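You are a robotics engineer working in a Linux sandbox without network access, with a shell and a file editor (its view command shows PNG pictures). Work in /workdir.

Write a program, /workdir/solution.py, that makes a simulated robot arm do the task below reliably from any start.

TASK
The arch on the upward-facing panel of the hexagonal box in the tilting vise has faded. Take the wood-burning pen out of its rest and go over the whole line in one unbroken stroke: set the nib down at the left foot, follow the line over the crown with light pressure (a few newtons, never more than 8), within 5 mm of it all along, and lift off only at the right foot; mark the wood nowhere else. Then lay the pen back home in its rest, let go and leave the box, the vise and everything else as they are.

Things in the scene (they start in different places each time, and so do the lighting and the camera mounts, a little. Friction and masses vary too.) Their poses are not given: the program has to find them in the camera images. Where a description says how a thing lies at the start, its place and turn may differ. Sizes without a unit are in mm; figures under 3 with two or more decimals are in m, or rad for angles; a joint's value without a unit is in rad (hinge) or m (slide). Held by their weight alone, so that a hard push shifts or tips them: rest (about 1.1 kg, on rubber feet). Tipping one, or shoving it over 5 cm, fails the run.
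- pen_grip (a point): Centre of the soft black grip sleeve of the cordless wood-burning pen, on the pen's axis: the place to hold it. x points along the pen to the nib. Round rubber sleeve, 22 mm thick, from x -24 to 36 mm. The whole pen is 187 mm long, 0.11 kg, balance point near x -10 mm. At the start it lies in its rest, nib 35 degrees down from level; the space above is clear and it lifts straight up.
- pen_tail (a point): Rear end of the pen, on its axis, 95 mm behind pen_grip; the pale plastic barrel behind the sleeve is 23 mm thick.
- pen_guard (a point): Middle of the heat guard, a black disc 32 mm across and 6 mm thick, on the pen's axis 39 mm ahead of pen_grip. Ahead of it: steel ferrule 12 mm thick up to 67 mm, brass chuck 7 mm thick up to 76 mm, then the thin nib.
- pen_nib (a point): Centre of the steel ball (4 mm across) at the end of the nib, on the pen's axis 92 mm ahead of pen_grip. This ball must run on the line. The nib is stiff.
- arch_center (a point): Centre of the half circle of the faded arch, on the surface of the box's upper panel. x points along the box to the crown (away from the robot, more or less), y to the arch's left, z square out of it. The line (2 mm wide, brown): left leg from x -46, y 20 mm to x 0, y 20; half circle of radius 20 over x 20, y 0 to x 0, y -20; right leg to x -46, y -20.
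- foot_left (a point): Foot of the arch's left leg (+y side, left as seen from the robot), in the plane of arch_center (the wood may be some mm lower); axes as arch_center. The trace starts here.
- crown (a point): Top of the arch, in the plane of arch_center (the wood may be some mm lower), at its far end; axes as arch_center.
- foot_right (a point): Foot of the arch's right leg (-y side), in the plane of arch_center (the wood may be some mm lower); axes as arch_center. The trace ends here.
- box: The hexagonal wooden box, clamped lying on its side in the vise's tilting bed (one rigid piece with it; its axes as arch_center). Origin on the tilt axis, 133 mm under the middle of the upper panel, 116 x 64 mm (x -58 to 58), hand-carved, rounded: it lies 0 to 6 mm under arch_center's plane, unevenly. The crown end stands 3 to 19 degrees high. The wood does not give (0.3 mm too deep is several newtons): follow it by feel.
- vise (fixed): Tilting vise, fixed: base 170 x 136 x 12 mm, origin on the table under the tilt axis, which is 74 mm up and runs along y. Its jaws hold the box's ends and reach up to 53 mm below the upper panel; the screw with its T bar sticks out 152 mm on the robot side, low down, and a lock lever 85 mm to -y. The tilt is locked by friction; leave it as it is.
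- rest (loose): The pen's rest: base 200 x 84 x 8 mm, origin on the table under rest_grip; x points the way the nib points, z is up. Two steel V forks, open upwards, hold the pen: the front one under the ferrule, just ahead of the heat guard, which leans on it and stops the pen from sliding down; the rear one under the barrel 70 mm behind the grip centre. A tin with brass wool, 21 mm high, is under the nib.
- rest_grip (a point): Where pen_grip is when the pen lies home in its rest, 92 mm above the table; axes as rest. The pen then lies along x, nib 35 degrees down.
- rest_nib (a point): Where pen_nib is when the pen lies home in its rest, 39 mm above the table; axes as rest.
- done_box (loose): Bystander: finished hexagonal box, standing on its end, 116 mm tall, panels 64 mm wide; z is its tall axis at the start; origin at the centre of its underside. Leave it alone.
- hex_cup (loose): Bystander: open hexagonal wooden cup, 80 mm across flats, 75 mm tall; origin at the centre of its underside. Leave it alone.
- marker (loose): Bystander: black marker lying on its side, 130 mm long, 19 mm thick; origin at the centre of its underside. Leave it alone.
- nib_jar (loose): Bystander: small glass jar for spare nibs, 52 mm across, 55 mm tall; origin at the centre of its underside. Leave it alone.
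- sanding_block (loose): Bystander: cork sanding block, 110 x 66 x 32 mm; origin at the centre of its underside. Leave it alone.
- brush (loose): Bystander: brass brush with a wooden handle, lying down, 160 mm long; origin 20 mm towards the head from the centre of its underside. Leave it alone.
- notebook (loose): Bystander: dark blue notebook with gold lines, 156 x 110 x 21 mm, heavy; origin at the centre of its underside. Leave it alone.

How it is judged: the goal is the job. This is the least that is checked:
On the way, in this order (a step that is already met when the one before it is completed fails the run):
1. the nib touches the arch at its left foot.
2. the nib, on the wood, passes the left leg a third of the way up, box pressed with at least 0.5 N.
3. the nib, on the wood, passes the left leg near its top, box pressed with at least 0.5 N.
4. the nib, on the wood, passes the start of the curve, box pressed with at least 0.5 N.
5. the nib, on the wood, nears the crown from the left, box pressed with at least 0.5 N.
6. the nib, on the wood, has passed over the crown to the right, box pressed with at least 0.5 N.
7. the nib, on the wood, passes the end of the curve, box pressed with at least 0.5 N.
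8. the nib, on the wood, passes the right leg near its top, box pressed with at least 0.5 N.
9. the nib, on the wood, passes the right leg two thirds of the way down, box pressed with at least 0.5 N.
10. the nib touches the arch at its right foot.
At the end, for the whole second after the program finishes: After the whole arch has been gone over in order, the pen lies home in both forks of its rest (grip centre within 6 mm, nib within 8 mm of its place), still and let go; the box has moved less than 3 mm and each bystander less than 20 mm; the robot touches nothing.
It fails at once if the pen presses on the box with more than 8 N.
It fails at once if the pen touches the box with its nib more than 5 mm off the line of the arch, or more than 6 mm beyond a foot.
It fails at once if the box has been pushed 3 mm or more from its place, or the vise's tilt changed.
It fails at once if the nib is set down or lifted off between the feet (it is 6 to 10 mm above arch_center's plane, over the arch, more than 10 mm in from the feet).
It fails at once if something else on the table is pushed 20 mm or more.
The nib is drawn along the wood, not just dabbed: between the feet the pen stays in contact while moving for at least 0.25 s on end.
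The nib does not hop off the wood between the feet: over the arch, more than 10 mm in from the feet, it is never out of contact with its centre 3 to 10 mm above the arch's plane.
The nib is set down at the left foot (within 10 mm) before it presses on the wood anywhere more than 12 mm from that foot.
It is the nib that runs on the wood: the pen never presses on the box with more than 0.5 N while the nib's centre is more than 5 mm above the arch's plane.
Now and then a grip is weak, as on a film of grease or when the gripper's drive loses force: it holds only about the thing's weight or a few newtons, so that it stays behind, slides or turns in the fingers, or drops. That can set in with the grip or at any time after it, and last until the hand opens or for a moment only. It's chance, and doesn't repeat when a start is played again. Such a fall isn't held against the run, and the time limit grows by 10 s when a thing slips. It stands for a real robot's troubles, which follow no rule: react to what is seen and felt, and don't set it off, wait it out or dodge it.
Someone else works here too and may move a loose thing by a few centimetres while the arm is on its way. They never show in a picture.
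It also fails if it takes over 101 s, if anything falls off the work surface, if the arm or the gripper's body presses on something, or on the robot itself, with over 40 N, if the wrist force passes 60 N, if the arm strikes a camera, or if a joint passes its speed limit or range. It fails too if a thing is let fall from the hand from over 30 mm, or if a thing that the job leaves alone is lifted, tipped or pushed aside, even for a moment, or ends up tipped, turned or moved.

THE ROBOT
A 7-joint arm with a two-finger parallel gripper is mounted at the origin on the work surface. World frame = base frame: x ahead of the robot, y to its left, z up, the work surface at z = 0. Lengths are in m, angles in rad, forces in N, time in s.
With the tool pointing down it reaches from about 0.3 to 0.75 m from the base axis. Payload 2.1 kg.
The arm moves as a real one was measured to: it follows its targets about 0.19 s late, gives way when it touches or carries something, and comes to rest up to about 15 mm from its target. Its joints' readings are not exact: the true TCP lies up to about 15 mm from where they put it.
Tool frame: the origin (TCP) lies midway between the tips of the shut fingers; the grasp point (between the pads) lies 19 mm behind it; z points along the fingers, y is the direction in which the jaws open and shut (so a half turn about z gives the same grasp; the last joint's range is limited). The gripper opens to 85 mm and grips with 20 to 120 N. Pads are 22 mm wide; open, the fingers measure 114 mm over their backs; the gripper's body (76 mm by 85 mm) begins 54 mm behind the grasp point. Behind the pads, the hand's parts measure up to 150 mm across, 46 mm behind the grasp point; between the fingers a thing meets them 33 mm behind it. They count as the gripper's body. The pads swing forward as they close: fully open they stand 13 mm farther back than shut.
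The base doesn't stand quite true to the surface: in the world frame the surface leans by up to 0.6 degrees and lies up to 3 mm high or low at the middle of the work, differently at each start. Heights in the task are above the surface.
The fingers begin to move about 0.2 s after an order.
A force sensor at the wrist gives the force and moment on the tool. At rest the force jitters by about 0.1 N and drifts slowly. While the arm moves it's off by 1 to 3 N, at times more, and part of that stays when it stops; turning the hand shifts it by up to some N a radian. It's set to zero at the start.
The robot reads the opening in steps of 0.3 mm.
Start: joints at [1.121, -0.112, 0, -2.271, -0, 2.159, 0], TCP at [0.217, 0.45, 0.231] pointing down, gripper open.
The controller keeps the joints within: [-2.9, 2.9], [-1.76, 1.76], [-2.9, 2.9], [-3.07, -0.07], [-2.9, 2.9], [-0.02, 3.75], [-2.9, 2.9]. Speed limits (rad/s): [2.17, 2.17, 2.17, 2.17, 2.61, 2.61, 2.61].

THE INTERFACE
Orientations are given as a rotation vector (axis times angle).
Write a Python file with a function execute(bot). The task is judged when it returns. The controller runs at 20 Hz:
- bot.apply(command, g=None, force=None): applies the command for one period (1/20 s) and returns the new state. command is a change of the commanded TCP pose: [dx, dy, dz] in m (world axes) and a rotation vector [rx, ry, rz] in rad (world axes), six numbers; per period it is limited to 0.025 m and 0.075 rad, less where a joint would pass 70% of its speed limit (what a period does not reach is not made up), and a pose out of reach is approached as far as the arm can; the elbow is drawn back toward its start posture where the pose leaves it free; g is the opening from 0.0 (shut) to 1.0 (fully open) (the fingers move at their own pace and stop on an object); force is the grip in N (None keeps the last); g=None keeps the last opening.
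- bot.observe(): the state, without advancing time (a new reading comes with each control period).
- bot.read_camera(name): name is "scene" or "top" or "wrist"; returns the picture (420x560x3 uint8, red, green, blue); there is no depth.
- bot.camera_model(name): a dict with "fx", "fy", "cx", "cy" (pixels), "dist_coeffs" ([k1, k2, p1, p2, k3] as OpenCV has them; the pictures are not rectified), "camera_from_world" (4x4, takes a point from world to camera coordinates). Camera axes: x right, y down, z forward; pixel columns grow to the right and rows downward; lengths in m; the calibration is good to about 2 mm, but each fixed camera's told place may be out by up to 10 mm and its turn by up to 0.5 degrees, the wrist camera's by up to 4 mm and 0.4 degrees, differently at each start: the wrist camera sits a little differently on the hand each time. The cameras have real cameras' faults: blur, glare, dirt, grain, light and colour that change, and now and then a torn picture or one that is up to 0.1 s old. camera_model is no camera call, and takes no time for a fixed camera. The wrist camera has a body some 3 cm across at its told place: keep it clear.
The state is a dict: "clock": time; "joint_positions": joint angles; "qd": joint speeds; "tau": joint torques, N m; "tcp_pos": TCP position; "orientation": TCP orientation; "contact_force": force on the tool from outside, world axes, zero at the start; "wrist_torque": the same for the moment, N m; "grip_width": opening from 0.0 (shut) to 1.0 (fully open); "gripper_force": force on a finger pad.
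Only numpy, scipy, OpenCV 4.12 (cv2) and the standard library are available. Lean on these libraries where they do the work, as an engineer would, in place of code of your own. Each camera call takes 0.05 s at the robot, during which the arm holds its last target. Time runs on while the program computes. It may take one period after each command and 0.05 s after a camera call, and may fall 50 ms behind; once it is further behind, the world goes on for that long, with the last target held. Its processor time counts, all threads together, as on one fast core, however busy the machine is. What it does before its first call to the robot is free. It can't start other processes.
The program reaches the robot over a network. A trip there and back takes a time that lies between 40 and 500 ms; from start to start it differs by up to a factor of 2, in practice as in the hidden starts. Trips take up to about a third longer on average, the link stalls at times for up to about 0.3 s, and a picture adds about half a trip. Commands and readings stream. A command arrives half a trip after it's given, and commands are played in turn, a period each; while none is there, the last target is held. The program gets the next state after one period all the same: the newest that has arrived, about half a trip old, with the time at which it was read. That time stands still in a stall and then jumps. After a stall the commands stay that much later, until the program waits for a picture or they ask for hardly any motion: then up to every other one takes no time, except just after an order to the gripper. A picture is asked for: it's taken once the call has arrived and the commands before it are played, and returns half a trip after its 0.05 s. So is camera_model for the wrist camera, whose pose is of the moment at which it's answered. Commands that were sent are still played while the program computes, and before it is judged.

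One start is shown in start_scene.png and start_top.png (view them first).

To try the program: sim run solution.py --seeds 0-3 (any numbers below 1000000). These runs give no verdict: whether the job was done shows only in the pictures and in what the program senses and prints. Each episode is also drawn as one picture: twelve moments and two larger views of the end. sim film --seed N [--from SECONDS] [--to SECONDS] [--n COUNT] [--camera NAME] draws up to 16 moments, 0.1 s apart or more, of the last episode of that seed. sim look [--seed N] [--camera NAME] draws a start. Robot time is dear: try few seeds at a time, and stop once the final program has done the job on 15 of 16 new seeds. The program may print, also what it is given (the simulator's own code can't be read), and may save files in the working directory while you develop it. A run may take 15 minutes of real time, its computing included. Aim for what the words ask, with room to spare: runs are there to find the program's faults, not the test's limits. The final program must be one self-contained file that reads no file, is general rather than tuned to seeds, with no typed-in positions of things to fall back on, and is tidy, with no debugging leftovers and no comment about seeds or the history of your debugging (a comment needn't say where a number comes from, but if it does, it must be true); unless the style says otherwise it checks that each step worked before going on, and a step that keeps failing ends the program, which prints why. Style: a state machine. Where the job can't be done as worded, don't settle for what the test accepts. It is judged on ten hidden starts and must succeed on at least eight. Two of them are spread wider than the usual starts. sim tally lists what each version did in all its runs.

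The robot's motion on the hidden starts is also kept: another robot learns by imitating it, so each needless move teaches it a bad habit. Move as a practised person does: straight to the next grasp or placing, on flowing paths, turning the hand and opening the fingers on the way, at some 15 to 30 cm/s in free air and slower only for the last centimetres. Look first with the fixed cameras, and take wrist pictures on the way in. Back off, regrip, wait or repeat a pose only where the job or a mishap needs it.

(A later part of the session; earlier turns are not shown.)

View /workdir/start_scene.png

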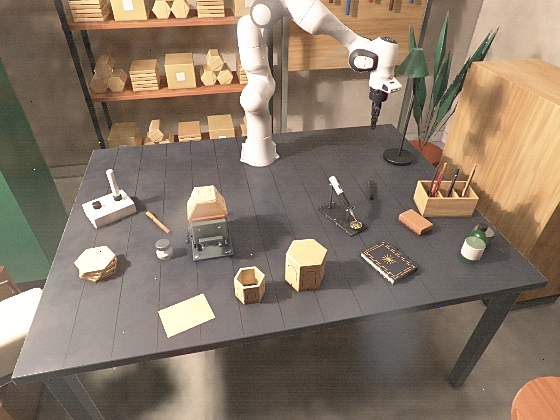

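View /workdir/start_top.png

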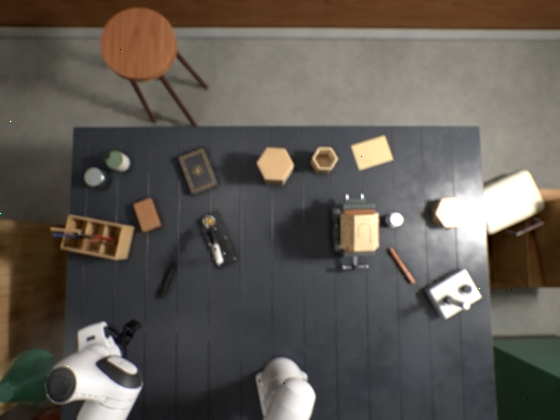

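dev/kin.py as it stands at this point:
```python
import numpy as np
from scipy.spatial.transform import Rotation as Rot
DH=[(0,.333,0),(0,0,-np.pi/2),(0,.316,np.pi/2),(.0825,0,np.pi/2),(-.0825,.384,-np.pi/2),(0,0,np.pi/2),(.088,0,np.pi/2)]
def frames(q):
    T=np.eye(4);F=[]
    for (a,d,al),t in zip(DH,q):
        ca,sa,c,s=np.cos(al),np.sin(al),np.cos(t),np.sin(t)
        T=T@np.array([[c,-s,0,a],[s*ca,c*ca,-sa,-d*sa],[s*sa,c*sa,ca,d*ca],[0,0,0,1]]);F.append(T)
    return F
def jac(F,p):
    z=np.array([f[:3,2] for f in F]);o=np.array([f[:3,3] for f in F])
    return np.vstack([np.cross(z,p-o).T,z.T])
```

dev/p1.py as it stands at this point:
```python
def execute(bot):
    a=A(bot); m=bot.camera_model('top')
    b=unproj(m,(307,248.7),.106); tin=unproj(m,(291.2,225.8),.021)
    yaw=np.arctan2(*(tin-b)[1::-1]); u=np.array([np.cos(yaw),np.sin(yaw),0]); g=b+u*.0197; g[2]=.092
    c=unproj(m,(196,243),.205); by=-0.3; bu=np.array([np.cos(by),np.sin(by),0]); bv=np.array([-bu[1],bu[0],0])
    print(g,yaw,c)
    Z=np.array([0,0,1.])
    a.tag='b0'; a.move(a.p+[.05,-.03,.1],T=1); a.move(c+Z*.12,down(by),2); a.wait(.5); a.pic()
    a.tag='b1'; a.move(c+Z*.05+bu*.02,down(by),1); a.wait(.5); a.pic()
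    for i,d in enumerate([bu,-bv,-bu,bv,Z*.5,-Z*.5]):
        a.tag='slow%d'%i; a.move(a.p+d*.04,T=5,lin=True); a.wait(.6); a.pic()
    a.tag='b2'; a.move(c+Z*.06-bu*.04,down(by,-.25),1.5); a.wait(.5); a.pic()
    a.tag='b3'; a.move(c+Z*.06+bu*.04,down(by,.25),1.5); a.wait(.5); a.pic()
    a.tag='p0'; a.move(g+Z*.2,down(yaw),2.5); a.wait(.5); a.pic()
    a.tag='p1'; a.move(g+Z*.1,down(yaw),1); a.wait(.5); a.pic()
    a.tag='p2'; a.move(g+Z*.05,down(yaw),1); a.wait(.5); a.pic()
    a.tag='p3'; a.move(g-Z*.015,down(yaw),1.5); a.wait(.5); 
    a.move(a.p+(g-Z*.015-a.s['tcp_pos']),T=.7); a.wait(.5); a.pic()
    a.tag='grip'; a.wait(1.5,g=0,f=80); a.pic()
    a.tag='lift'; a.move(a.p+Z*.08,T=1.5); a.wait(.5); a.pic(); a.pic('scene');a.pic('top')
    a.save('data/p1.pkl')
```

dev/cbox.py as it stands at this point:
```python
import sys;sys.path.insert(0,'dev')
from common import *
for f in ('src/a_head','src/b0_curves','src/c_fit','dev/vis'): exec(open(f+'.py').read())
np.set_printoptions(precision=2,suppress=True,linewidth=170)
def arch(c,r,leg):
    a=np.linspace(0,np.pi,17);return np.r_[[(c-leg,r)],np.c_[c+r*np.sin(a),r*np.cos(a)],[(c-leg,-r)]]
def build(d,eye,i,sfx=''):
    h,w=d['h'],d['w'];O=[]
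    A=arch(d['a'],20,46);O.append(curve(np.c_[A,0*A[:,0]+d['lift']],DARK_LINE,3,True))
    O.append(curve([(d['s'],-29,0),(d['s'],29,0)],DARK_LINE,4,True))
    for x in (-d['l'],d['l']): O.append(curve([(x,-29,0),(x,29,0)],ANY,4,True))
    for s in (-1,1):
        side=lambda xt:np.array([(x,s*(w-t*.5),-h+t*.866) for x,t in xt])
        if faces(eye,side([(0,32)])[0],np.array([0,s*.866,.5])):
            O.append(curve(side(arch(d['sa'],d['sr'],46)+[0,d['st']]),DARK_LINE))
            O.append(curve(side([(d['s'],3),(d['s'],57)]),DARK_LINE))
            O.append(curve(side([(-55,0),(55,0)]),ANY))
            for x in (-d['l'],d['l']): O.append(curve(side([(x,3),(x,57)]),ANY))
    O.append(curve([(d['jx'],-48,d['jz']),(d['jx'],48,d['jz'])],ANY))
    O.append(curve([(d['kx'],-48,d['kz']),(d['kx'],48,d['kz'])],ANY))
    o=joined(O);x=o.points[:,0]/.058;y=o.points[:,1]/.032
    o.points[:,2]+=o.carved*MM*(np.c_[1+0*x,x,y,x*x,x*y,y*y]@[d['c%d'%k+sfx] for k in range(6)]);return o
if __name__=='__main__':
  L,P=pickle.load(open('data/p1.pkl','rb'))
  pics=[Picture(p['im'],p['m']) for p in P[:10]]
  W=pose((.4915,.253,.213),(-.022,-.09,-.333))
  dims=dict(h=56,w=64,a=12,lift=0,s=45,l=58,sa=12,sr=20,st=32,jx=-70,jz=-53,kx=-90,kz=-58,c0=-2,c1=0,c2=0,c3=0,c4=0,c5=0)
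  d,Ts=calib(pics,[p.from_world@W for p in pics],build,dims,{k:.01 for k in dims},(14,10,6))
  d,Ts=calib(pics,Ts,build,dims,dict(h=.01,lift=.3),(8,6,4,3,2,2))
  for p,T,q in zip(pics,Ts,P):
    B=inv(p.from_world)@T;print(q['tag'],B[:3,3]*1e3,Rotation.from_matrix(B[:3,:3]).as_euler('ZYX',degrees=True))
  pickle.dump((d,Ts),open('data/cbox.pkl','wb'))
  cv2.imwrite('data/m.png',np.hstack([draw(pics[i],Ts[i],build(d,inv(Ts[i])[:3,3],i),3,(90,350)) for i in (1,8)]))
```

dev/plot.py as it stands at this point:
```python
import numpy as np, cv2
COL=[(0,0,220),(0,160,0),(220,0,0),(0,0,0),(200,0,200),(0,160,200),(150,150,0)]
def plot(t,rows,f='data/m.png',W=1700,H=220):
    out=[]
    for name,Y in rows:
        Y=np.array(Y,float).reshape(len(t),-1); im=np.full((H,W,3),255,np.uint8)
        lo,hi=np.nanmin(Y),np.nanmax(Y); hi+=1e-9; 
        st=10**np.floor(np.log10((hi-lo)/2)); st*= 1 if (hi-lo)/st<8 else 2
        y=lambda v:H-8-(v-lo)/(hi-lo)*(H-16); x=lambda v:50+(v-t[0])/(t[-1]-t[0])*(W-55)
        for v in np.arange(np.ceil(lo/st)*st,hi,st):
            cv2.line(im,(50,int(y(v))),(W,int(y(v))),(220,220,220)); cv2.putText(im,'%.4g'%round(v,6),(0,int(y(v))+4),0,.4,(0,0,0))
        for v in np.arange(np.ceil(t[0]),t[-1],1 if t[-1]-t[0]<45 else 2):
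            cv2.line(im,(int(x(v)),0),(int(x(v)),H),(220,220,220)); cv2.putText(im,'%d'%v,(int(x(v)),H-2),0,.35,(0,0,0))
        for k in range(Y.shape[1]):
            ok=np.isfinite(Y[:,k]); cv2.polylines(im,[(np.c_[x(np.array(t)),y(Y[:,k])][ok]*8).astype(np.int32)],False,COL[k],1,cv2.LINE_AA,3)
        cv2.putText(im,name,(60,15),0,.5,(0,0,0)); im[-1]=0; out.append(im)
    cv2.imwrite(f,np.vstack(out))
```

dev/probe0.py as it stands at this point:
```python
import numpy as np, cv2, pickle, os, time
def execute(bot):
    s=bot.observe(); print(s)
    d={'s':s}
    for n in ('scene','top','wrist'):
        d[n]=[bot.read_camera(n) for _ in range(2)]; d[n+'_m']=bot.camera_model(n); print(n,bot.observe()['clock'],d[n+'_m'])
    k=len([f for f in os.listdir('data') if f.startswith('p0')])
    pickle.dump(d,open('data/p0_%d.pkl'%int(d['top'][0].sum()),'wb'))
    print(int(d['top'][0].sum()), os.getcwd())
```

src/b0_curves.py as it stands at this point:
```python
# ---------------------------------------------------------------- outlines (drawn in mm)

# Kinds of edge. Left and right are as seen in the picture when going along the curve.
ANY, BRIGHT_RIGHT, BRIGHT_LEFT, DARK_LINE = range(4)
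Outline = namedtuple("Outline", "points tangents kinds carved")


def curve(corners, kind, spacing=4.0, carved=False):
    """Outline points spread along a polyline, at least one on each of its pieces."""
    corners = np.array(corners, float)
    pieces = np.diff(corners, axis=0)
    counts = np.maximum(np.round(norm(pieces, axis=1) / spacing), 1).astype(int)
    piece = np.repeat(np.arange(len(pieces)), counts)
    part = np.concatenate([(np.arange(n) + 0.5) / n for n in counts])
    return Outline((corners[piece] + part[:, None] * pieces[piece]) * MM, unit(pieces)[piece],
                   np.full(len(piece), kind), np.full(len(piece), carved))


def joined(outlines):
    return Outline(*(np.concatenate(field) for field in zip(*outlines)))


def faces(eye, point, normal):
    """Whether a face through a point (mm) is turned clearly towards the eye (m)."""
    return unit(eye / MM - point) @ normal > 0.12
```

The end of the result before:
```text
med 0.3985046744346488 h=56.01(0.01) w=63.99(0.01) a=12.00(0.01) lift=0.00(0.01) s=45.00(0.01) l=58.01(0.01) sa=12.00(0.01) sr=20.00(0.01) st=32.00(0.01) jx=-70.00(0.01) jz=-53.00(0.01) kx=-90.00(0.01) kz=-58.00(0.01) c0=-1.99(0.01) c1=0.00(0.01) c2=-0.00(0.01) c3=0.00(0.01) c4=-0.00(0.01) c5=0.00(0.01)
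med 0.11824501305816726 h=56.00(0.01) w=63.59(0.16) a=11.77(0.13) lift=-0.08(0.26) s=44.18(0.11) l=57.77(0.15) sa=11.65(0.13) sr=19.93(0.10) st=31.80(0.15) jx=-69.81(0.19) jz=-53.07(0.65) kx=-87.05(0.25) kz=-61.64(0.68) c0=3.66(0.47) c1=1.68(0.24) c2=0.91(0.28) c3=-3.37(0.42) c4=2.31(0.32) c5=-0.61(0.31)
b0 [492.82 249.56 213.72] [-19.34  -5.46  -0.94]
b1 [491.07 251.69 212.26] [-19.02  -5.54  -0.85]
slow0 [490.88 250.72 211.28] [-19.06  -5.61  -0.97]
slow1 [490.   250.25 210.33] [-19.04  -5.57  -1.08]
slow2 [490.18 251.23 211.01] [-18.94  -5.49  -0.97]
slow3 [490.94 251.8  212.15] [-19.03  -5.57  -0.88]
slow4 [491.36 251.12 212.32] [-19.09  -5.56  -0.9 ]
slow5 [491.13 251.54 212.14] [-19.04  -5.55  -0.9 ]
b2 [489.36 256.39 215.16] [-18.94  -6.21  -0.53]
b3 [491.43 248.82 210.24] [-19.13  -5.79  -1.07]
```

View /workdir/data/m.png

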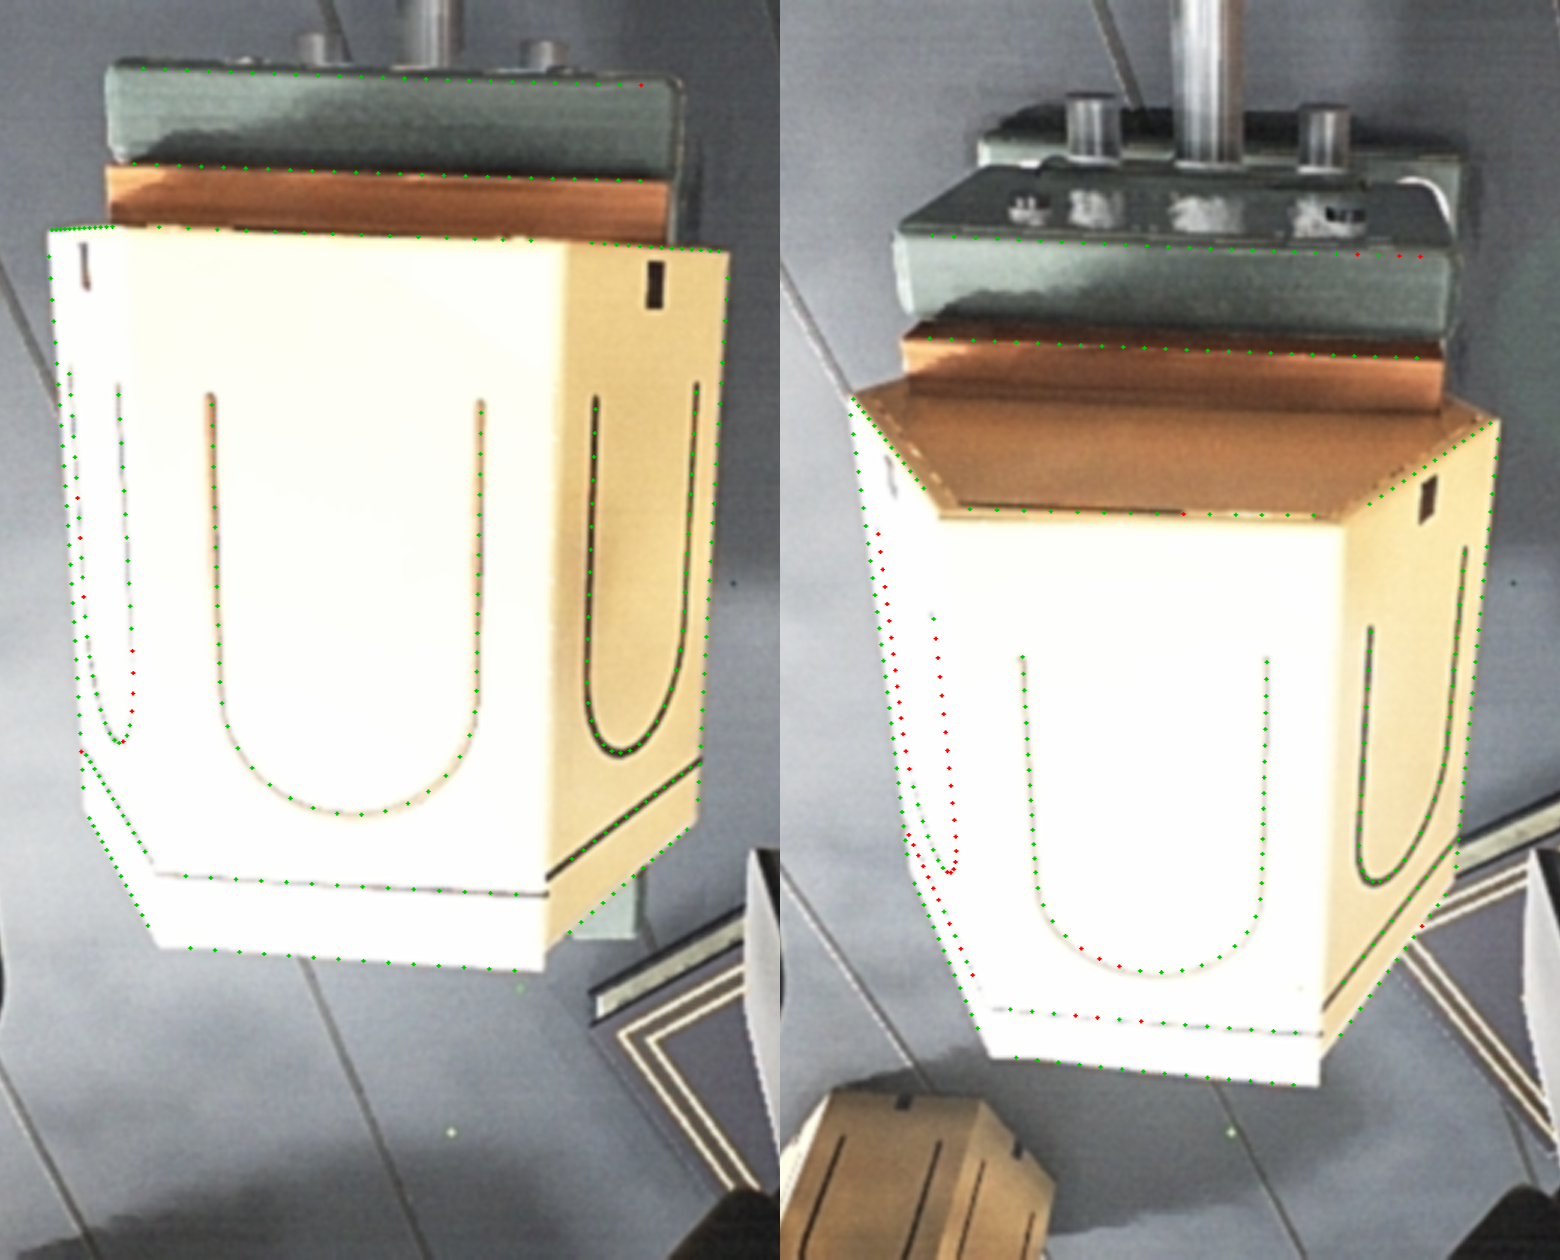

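```bash
cd /workdir; cat > /tmp/k.py <<'E'
import sys;sys.path.insert(0,'dev')
from cbox import *
from kin import *
from scipy.optimize import least_squares
L,P=pickle.load(open('data/p1.pkl','rb'));d,Ts=pickle.load(open('data/cbox.pkl','rb'))
Q=[p['s2']['joint_positions'] for p in P[:10]]
M=inv(P[5]['m']['camera_from_world']@frames(Q[5])[-1])
B0=inv(P[1]['m']['camera_from_world'])@Ts[1]
for sq,sr in((.01,.004),(.02,.004),(.005,.03),(.0001,.03)):
  def f(x):
    return np.r_[np.concatenate([difference(frames(q+x[:7])[-1]@nudged(M,x[7:13])@T,nudged(B0,x[13:]))/np.repeat([2e-4,1e-3],3) for q,T in zip(Q,Ts)]),x[:7]/sq,x[7:10]/.0025,x[10:13]/sr]
  r=least_squares(f,np.zeros(19));print(sq,sr,r.cost,r.x*1e3);print(abs(r.fun[:60].reshape(-1,6)).max(0),r.fun[:60].reshape(-1,6).std(0))
E
python3 /tmp/k.py
cat > dev/cpen.py <<'E'
import sys;sys.path.insert(0,'dev')
from cbox import *
def ring(x,r,ph=0):
    a=np.arange(12)*np.pi/6+ph; return np.c_[np.full(12,x),r*np.sin(a),r*np.cos(a)]
def hull(V,eye):
    v=V-eye/MM;w=unit(v.mean(0));a=unit(np.cross(w,Y));b=np.cross(w,a)
    return cv2.convexHull(np.float32(np.c_[v@a,v@b]/(v@w)[:,None]*1000),returnPoints=False).ravel()
def pen(d,eye,guard=True):
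    ph=d['ph']/57.3;O=[]
    V=np.vstack([ring(-95,d['r0'],ph),ring(d['x1'],d['r1'],ph),ring(d['x2'],d['r2'],ph),ring(d['x3'],d['r3'],ph)])
    h=hull(V,eye)
    for a,b in zip(h,np.roll(h,-1)):
        O.append(curve(V[[a,b]],BRIGHT_RIGHT,2.5))
    O.append(curve(ring(d['x4'],d['r4'],ph)[[-2,-1,0,1,2]][::-1],BRIGHT_RIGHT,2.5))
    bw,bh=d['bw'],d['bh'];V=np.array([(x,y,z) for x in (d['b1'],d['b2']) for y in (-bw,bw) for z in (11,bh)]);h=hull(V,eye)
    O.append(curve(V[np.r_[h,h[0]]],BRIGHT_LEFT,2.5))
    if guard:O.append(curve(ring(d['gx'],d['gr'],ph)[np.arange(-3,4)],ANY,2.5))
    return joined(O)
HOME=pose((0,0,.092),(0,np.radians(35),0))
def rest(d,eye):
    O=[];c=d['c'];z=d['bz'];l=d['bl'];w=d['bW']
    for s in(-1,1):
        O+=[curve([(c-94,s*w,z),(c+94,s*w,z)],ANY,6),curve([(c+s*l,-37,z),(c+s*l,37,z)],ANY,6)]
        a=np.linspace(0,2*np.pi,9)
        for x in (d['s1'],d['s2']): O.append(curve(np.c_[x+d['sr']*np.cos(a),s*d['sy']+d['sr']*np.sin(a),0*a+d['sz']],BRIGHT_LEFT))
    a=np.linspace(-2,2,13);O.append(curve(np.c_[d['tx']+d['tr']*np.cos(a),d['tr']*np.sin(a),0*a+21],ANY))
    return joined(O)
def both(d,eye,i):
    if i>=4: return pen(d,eye)
    o=pen(d,transform(inv(HOME),eye));return joined([o._replace(points=transform(HOME,o.points),tangents=o.tangents@HOME[:3,:3].T),rest(d,eye)])
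dims=dict(ph=0,r0=7.5,x1=-94,r1=9,x2=-89,r2=11.5,x3=-28,r3=11.5,x4=-24,r4=11.3,bw=3.2,bh=12.5,b1=-54,b2=-38,gx=37,gr=16,c=2,bz=7.5,bl=100,bW=42,s1=-88,s2=-1,sy=33,sz=9,sr=3,tx=77,tr=21)
if __name__=='__main__':
  L,P=pickle.load(open('data/p1.pkl','rb'))
  pics=[Picture(p['im'],p['m']) for p in P[10:16]]
  W=[nudged(pose((.4885,y,z),(-.024,-.036,.555)),np.array([-.006,0,0,0,0,0])) for y,z in((-.093,-.002),(-.0883,0),(-.086,.001),(-.0825,.0025))]
  Ts=[p.from_world@w for p,w in zip(pics,W)];Ts+=[Ts[3]@HOME]*2
  d,Ts=calib(pics,Ts,both,dims,{k:.01 for k in dims},(20,14,10,6))
  d,Ts=calib(pics,Ts,both,dims,dict(ph=5,r2=.02,gr=.3,gx=1,bl=.1,bW=.1,bz=.3,x4=.3,r0=.5,x1=.5),(8,6,4,4,3,2,2))
  for p,T,q in zip(pics,Ts,P[10:]):
    B=inv(p.from_world)@T;print(q['tag'],B[:3,3]*1e3,Rotation.from_matrix(B[:3,:3]).as_euler('ZYX',degrees=True))
  pickle.dump((d,Ts),open('data/cpen.pkl','wb'))
  cv2.imwrite('data/m.png',np.hstack([draw(pics[i],Ts[i],both(d,inv(Ts[i])[:3,3],i),3,c) for i,c in ((2,(130,310)),(3,(30,320)),(5,(60,260)))]))
E
python3 dev/cpen.py
```

View /workdir/data/m.png

```text
0.01 0.004 108.69421431361845 [ -0.     7.01  -6.19 -13.28  33.12   0.65  -2.29  -1.99  -1.02   7.03   3.98   1.35   0.45  -9.41  -2.54 -16.08   4.79  36.85 -19.67]
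[4.12 2.64 2.58 2.1  8.83 0.92] [1.8  1.25 1.2  0.89 3.48 0.49]
0.02 0.004 103.36701744367494 [ -0.     8.18  -7.3  -14.22  33.86   1.64  -3.08  -1.97  -1.     7.27   3.87   0.68   0.47  -9.28  -3.1  -17.3    3.68  37.91 -20.45]
[4.29 2.88 2.55 2.07 8.56 0.89] [1.86 1.29 1.19 0.9  3.42 0.49]
0.005 0.03 125.63381398168191 [  0.     4.57  -3.16 -11.    30.06  -1.9   -0.57  -2.07  -0.6    6.35   6.42   3.78   1.57  -9.77  -1.24 -13.31   7.35  36.1  -17.49]
[3.49 2.72 2.47 2.01 9.72 1.1 ] [1.64 1.23 1.18 0.86 3.68 0.55]
0.0001 0.03 438.1402369588809 [ -0.     0.02   0.04  -0.09   0.17  -0.09  -0.    -1.91  -1.89   5.37  35.93   3.12  20.29  -8.41  -1.78  -7.67   5.28  34.96 -19.19]
[ 6.85 17.85  3.35  7.35 13.    4.73] [2.38 6.54 1.54 3.24 4.47 2.26]
med 0.9824149091728049 ph=0.00(0.01) r0=7.50(0.01) x1=-94.00(0.01) r1=9.00(0.01) x2=-89.00(0.01) r2=11.51(0.01) x3=-28.00(0.01) r3=11.51(0.01) x4=-24.00(0.01) r4=11.30(0.01) bw=3.19(0.01) bh=12.50(0.01) b1=-54.00(0.01) b2=-38.00(0.01) gx=37.00(0.01) gr=16.00(0.01) c=2.00(0.01) bz=7.50(0.01) bl=100.00(0.01) bW=41.99(0.01) s1=-88.00(0.01) s2=-1.00(0.01) sy=33.00(0.01) sz=9.00(0.01) sr=3.00(0.01) tx=77.00(0.01) tr=21.00(0.01)
med 0.3344843983650304 ph=0.75(0.81) r0=8.77(0.25) x1=-93.96(0.41) r1=9.80(0.38) x2=-91.24(0.23) r2=11.52(0.02) x3=-24.34(0.29) r3=11.88(0.06) x4=-24.03(0.25) r4=11.71(0.15) bw=3.11(0.05) bh=11.85(0.16) b1=-53.44(0.27) b2=-37.71(0.42) gx=40.66(0.51) gr=16.32(0.13) c=5.48(0.41) bz=6.86(0.26) bl=99.97(0.09) bW=41.49(0.07) s1=-84.50(0.39) s2=1.06(0.61) sy=32.49(0.19) sz=6.96(1.69) sr=3.37(0.10) tx=78.73(0.50) tr=22.59(0.15)
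p0 [479.87 -99.57   7.22] [31.46  0.55 -1.98]
p1 [479.53 -93.13   7.04] [31.86  0.42 -1.83]
p2 [479.42 -90.38   6.85] [31.95  0.32 -1.77]
p3 [479.18 -87.03   6.77] [32.12  0.23 -1.62]
grip [477.52 -83.35  99.04] [30.94 35.5   3.99]
lift [480.3  -81.14 168.72] [30.68 34.51  3.17]
```

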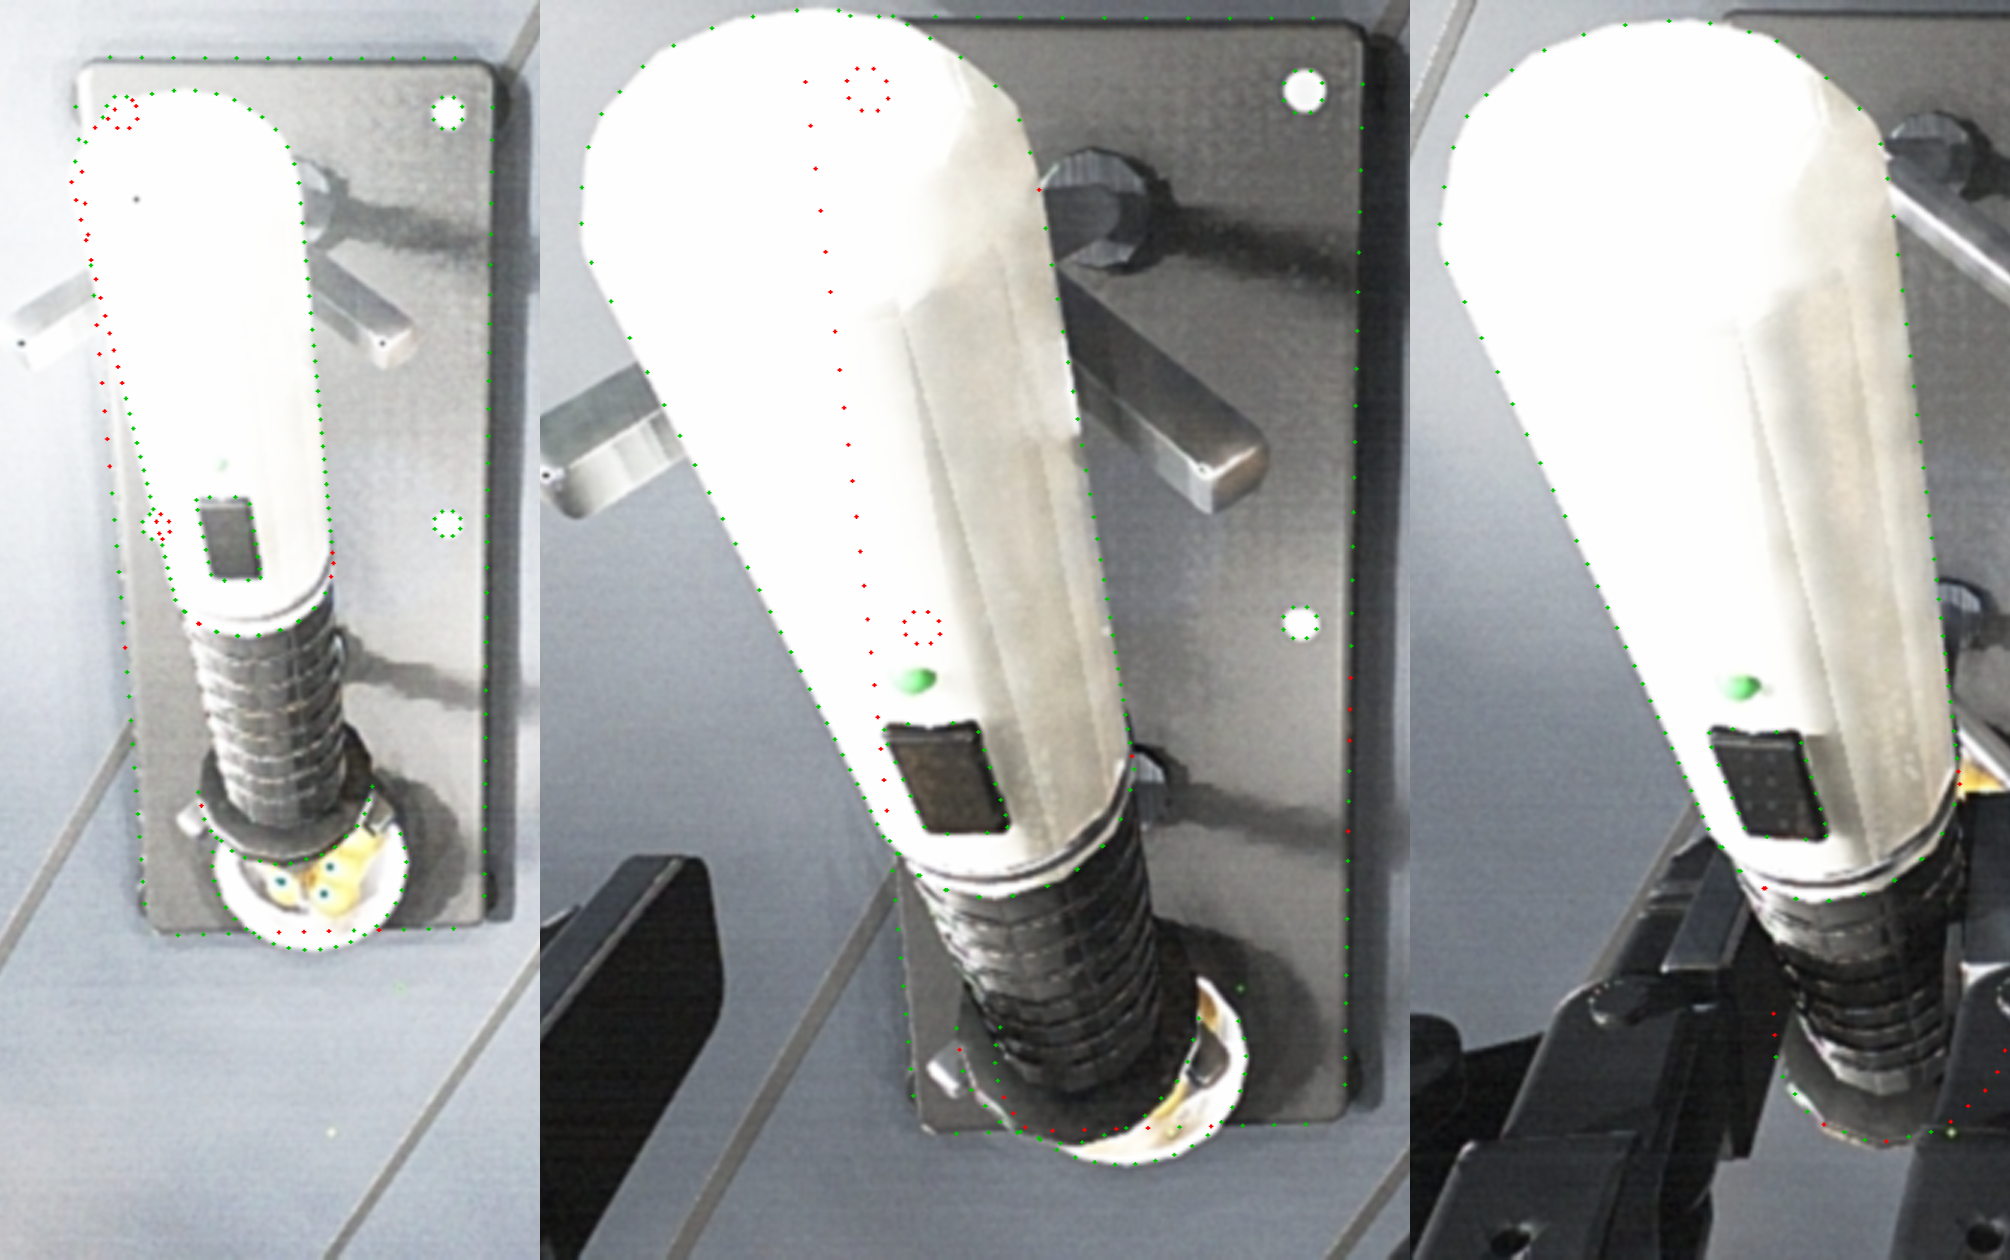

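```bash
cd /workdir; cat > dev/probe0.py <<'E'
import pickle
def execute(bot):
    d={}
    for n in ('scene','top'):
        d[n]=[bot.read_camera(n)]; d[n+'_m']=bot.camera_model(n)
    pickle.dump(d,open('data/p0_%d.pkl'%int(d['top'][0].sum()),'wb'))
    print(int(d['top'][0].sum()), bot.observe()['clock'])
E
sim run dev/probe0.py --seeds 2-13 | grep -v -e peaks -e printed | paste - -
cat > src/b1_shapes.py <<'E'
def silhouette(vertices, eye, kind):
    """Outline of the convex body with these vertices, running clockwise as seen from the eye."""
    rays = vertices - eye / MM
    ahead = unit(rays.mean(0))
    right = unit(np.cross(ahead, np.eye(3)[np.argmin(abs(ahead))]))
    flat = np.c_[rays @ right, rays @ np.cross(ahead, right)] / (rays @ ahead)[:, None]
    hull = cv2.convexHull(np.float32(1000 * flat), returnPoints=False).ravel()
    return curve(vertices[np.r_[hull, hull[0]]], kind, 2.5)


def level_circle(x, y, z, radius, kind, count):
    a = np.linspace(0, 2 * np.pi, count + 1)
    return curve(np.c_[x + radius * np.cos(a), y + radius * np.sin(a), np.full(count + 1, z)], kind, 100)


# The pen, in the axes of pen_grip. Its round parts are twelve-sided.
NIB = np.array([92, 0, 0]) * MM
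NIB_RADIUS = 2 * MM
PEN_SLOPE = np.radians(35)
PEN_IN_REST = pose(92 * MM * Z, PEN_SLOPE * Y)


def pen_ring(x, radius):
    a = np.arange(12) * np.pi / 6
    return np.c_[np.full(12, x), radius * np.sin(a), radius * np.cos(a)]


BARREL = np.vstack([pen_ring(-95, 8.8), pen_ring(-94, 9.8), pen_ring(-91.2, 11.5), pen_ring(-24.2, 11.8)])
BUTTON = np.array([(x, y, z) for x in (-53.4, -37.7) for y in (-3.1, 3.1) for z in (11, 11.9)])
GUARD = pen_ring(41, 16.2)


def pen_shape(eye):
    guard = silhouette(GUARD, eye, ANY)
    front = guard.points[:, 1:] @ unit(eye[1:]) > 5 * MM
    return joined([silhouette(BARREL, eye, BRIGHT_RIGHT), silhouette(BUTTON, eye, BRIGHT_LEFT),
                   subset(guard, front)])


def rest_shape(eye):
    parts = [level_circle(78.7, 0, 21, 22.5, BRIGHT_LEFT, 20)]
    for side in (-1, 1):
        parts += [curve([(-89, side * 41.5, 7), (99, side * 41.5, 7)], ANY, 6),
                  curve([(5.4 + side * 100, -37, 7), (5.4 + side * 100, 37, 7)], ANY, 6)]
        parts += [level_circle(x, side * 32.5, 8.5, 3.3, BRIGHT_LEFT, 8) for x in (-84.5, 0.6)]
    return joined(parts)


def laden_rest_shape(eye):
    pen = pen_shape(transform(inv(PEN_IN_REST), eye))
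    pen = pen._replace(points=transform(PEN_IN_REST, pen.points), tangents=pen.tangents @ PEN_IN_REST[:3, :3].T)
    return joined([rest_shape(eye), pen])


# The box, in the axes of arch_center, with the origin over the middle of the upper panel.
ARCH_X, ARCH_RADIUS, ARCH_LEG = 12, 20, 46
TILT_AXIS_HEIGHT, PANEL_OVER_AXIS = 74 * MM, 133 * MM
CARVING_MEAN = np.array([-2, 0, 0, -2, 0, -0.5]) * MM
CARVING_SPREAD = np.array([1.5, 1.5, 1.5, 1.5, 1.5, 1]) * MM


def arch_corners(count):
    a = np.linspace(0, np.pi, count)
    return np.r_[[(ARCH_X - ARCH_LEG, ARCH_RADIUS)],
                 np.c_[ARCH_X + ARCH_RADIUS * np.sin(a), ARCH_RADIUS * np.cos(a)],
                 [(ARCH_X - ARCH_LEG, -ARCH_RADIUS)]]


def wood_height(points, carving):
    """Height of the carved panel, taken as a quadratic surface, at the x and y of these points."""
    x, y = points[..., 0] / (58 * MM), points[..., 1] / (32 * MM)
    return np.stack([np.ones_like(x), x, y, x * x, x * y, y * y], -1) @ carving


def box_shape(eye, lines=True):
    """Edges of the box and the vise's near jaw, and the lines burnt into the panels."""
    parts = [curve([(x, -29, 0), (x, 29, 0)], ANY, carved=True) for x in (-57.8, 57.8)]
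    parts += [curve([(x, -48, z), (x, 48, z)], ANY, 6) for x, z in ((-69.8, -59), (-87, -67.5))]
    if lines:
        parts += [curve(np.c_[arch_corners(17), np.zeros(19)], DARK_LINE, 2.5, carved=True),
                  curve([(44.2, -29, 0), (44.2, 29, 0)], DARK_LINE, carved=True)]
    for side in (-1, 1):
        def on_panel(corners):
            return np.array([(x, side * (63.7 - 0.5 * up), -62 + 0.866 * up) for x, up in corners])

        if not faces(eye, on_panel([(0, 32)])[0], np.array([0, 0.866 * side, 0.5])):
            parts += [curve([(-55, side * 32, 0), (55, side * 32, 0)], ANY, carved=True)]
            continue
        parts += [curve(on_panel([(-57.8, 57), (-57.8, 0), (57.8, 0), (57.8, 57)]), ANY)]
        if lines:
            parts += [curve(on_panel(arch_corners(13) + (0, 32)), DARK_LINE),
                      curve(on_panel([(44.2, 3), (44.2, 57)]), DARK_LINE)]
    return joined(parts)


def box_on_vise(tilt):
    return pose(TILT_AXIS_HEIGHT * Z, -tilt * Y) @ pose(PANEL_OVER_AXIS * Z)


E
python3 - <<'E'
p='/workdir/src/b0_curves.py';s=open(p).read()
s=s.replace('def faces(','def subset(outline, which):\n    return Outline(*(field[which] for field in outline))\n\n\ndef faces(')
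open(p,'w').write(s)
E
cat > src/d_find.py <<'E'
# ---------------------------------------------------------------- finding things with the fixed cameras

CELL = 5 * MM
GRID_X, GRID_Y = np.arange(0.25, 0.80, CELL), np.arange(-0.52, 0.52, CELL)


class TableView:
    """Looks up a fixed camera's picture for every place on the table at which a thing might stand."""
    MARGIN = 28

    def __init__(self, picture):
        self.picture = picture
        red, green, blue = cv2.split(picture.rgb)
        self.channels = cv2.merge([np.minimum(red, blue), red, (red + green) / 2 - blue])
        self.layers = {}

    def at(self, point):
        """Whiteness, redness and yellowness seen at this offset from every grid place."""
        m, level = self.MARGIN, round(point[2] / (4 * MM))
        if level not in self.layers:
            x, y = np.meshgrid(*(np.float32(g[0] + CELL * np.arange(-m, len(g) + m)) for g in (GRID_X, GRID_Y)),
                               indexing="ij")
            seen = transform(np.float32(self.picture.from_world), np.dstack([x, y, np.full_like(x, level * 4 * MM)]))
            self.layers[level] = np.array(cv2.split(self.picture.sample(self.picture.project(seen), self.channels)))
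        i, j = m + round(point[0] / CELL), m + round(point[1] / CELL)
        return self.layers[level][:, i:i + len(GRID_X), j:j + len(GRID_Y)]


WHITE, RED, YELLOW = range(3)


def evidence(contrast, full):
    return np.clip(contrast / full, -1, 1)


def pen_evidence(view, T):
    """A pale barrel of the right size with a dark sleeve ahead of it."""
    def white(x, y=0):
        return view.at(transform(T, np.array([x, y, 0]) * MM))[WHITE]

    spots = (-84, -72, -60, -32)
    barrel = sum(white(x) for x in spots) / len(spots)
    ridge = sum(evidence(white(x) - np.maximum(white(x, -24), white(x, 24)), 70) for x in spots) / len(spots)
    sleeve = evidence(barrel - np.maximum.reduce([white(x) for x in (-5, 10, 25)]), 130)
    return 0.45 * ridge + 0.4 * sleeve + 0.15 * evidence(barrel - white(-116), 70)


def tin_evidence(view, T):
    """Brass wool on a dark base."""
    def at(x, y, z):
        return view.at(transform(T, np.array([x, y, z]) * MM))

    wool = sum(at(79 + x, y, 20) for x, y in ((8, 0), (0, 8), (0, -8))) / 3
    around = np.maximum.reduce([at(x, y, 8) for x, y in ((79, 40), (79, -40), (122, 0), (25, 28), (25, -28))])
    return 0.6 * evidence(wool[YELLOW] - around[YELLOW], 35) + 0.4 * evidence(wool[RED] - around[RED], 60)


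def laden_rest_evidence(view, T):
    return 0.7 * pen_evidence(view, T @ PEN_IN_REST) + 0.3 * tin_evidence(view, T)


def vise_evidence(view, T):
    """Bright wood all over the box's upper half, with the darker vise beyond its ends."""
    def at(x, y, z):
        return view.at(transform(T @ box_on_vise(USUAL_TILT), np.array([x, y, z]) * MM))

    wood = [at(x, y, z) for x in (-48, 0, 48) for y, z in ((-53, -56), (-24, -8), (24, -8), (53, -56))]
    around = [at(x, y, z) for x in (-80, 82) for y, z in ((-45, -64), (0, -64), (45, -64))]
    around += [at(x, y, -56) for x in (-45, 0, 45) for y in (-78, 78)]
    middle = (sum(w[RED] for w in wood) + sum(a[RED] for a in around)) / (len(wood) + len(around))
    contrast = sum(evidence(w[RED] - middle, 30) for w in wood) + sum(evidence(middle - a[RED], 30) for a in around)
    warmth = evidence(sum(w[YELLOW] for w in wood) / len(wood), 25)
    return 0.8 * contrast / (len(wood) + len(around)) + 0.2 * warmth


def find_on_table(views, thing_evidence, yaws):
    """The level pose on the table that the cameras together favour most, and its score out of 1."""
    scores = np.array([[thing_evidence(view, pose(rotvec=yaw * Z)) for yaw in yaws] for view in views], np.float32)
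    leeway = np.ones((5, 5), np.uint8)  # the cameras' calibrations disagree by a few cells
    total = np.mean([[0.8 * cv2.dilate(s, leeway) + 0.2 * cv2.blur(s, (3, 3)) for s in view] for view in scores], 0)
    k, i, j = np.unravel_index(total.argmax(), total.shape)
    return pose((GRID_X[i], GRID_Y[j], 0), yaws[k] * Z), total[k, i, j]


E
sed -i 's/^CARVING_MEAN/USUAL_TILT = np.radians(11)\nCARVING_MEAN/' src/b1_shapes.py
cat > dev/tfind.py <<'E'
import sys,glob,pickle,time
for f in ('src/a_head','src/b0_curves','src/b1_shapes','src/c_fit','src/d_find','dev/vis'): exec(open(f+'.py').read())
I=[]
for f in sorted(glob.glob('data/p0_*')):
    d=pickle.load(open(f,'rb'));t=time.process_time()
    pics=[Picture(d[n][0],d[n+'_m']) for n in('top','scene')];V=[TableView(p) for p in pics]
    R,s=find_on_table(V,laden_rest_evidence,np.radians(np.arange(-90,91,6)));B,s2=find_on_table(V,vise_evidence,np.radians(np.arange(-42,43,6)))
    print(f,R[:2,3].round(3),round(np.degrees(heading(R))),s.round(2),B[:2,3].round(3),round(np.degrees(heading(B))),s2.round(2),round(time.process_time()-t,2))
    for p in pics:
        im=cv2.resize(p.rgb[:,:,::-1].astype(np.uint8),None,fx=1.5,fy=1.5)
        for W,sh in((R,laden_rest_shape),(B@box_on_vise(USUAL_TILT),lambda e:box_shape(e,False))):
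            T=p.from_world@W
            for u in p.project(transform(T,sh(inv(T)[:3,3]).points[::2])): im[int(u[1]*1.5+.7),int(u[0]*1.5+.7)]=(0,0,255)
        I.append(im[210:460,190:650])
cv2.imwrite('data/m.png',grid(I,4))
E
OMP_NUM_THREADS=1 python3 dev/tfind.py
```

View /workdir/data/m.png

```text
seed 2: ran (1.76 s)	    74907052 0.4
seed 3: ran (1.86 s)	    82704849 0.4833
seed 4: ran (1.74 s)	    81496688 0.3833
seed 5: ran (1.72 s)	    113482063 0.3667
seed 6: ran (1.72 s)	    69616836 0.3667
seed 7: ran (1.72 s)	    81947678 0.3583
seed 8: ran (1.74 s)	    58739464 0.3917
seed 9: ran (1.66 s)	    129863724 0.3167
seed 10: ran (1.72 s)	    83640868 0.3667
seed 11: ran (1.73 s)	    148706571 0.375
seed 12: ran (1.69 s)	    93678839 0.3417
seed 13: ran (1.72 s)	    80149679 0.375
12 run	
data/p0_104487607.pkl [0.45  0.295] 12 0.88 [ 0.575 -0.26 ] 18 0.62 0.25
data/p0_113482063.pkl [0.445 0.305] -30 0.99 [ 0.565 -0.23 ] -12 0.66 0.25
data/p0_129863724.pkl [0.605 0.115] 0 0.83 [ 0.625 -0.115] 12 0.74 0.24
data/p0_148706571.pkl [ 0.525 -0.205] -30 0.66 [0.59  0.165] -18 0.7 0.24
data/p0_58739464.pkl [ 0.51  -0.235] -30 0.97 [0.54 0.32] 12 0.77 0.25
data/p0_69616836.pkl [ 0.53  -0.115] -6 1.0 [0.65  0.085] -6 0.85 0.24
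data/p0_74907052.pkl [ 0.47  -0.275] -24 0.99 [0.51  0.265] -18 0.86 0.25
data/p0_80149679.pkl [0.535 0.16 ] -30 0.9 [ 0.545 -0.235] -12 0.76 0.24
data/p0_81496688.pkl [ 0.55  -0.115] -18 0.98 [0.53 0.15] -12 0.86 0.22
data/p0_81947678.pkl [0.55  0.305] 18 0.95 [ 0.55 -0.27] -18 0.8 0.23
data/p0_82704849.pkl [0.595 0.075] -36 0.81 [ 0.505 -0.115] 6 0.77 0.24
data/p0_83640868.pkl [ 0.615 -0.09 ] 42 0.99 [0.66  0.235] -12 0.88 0.28
data/p0_88226623.pkl [ 0.47  -0.075] 30 0.93 [0.5   0.255] -18 0.88 0.26
data/p0_93678839.pkl [0.575 0.225] -18 0.98 [ 0.63  -0.255] -12 0.79 0.24
```

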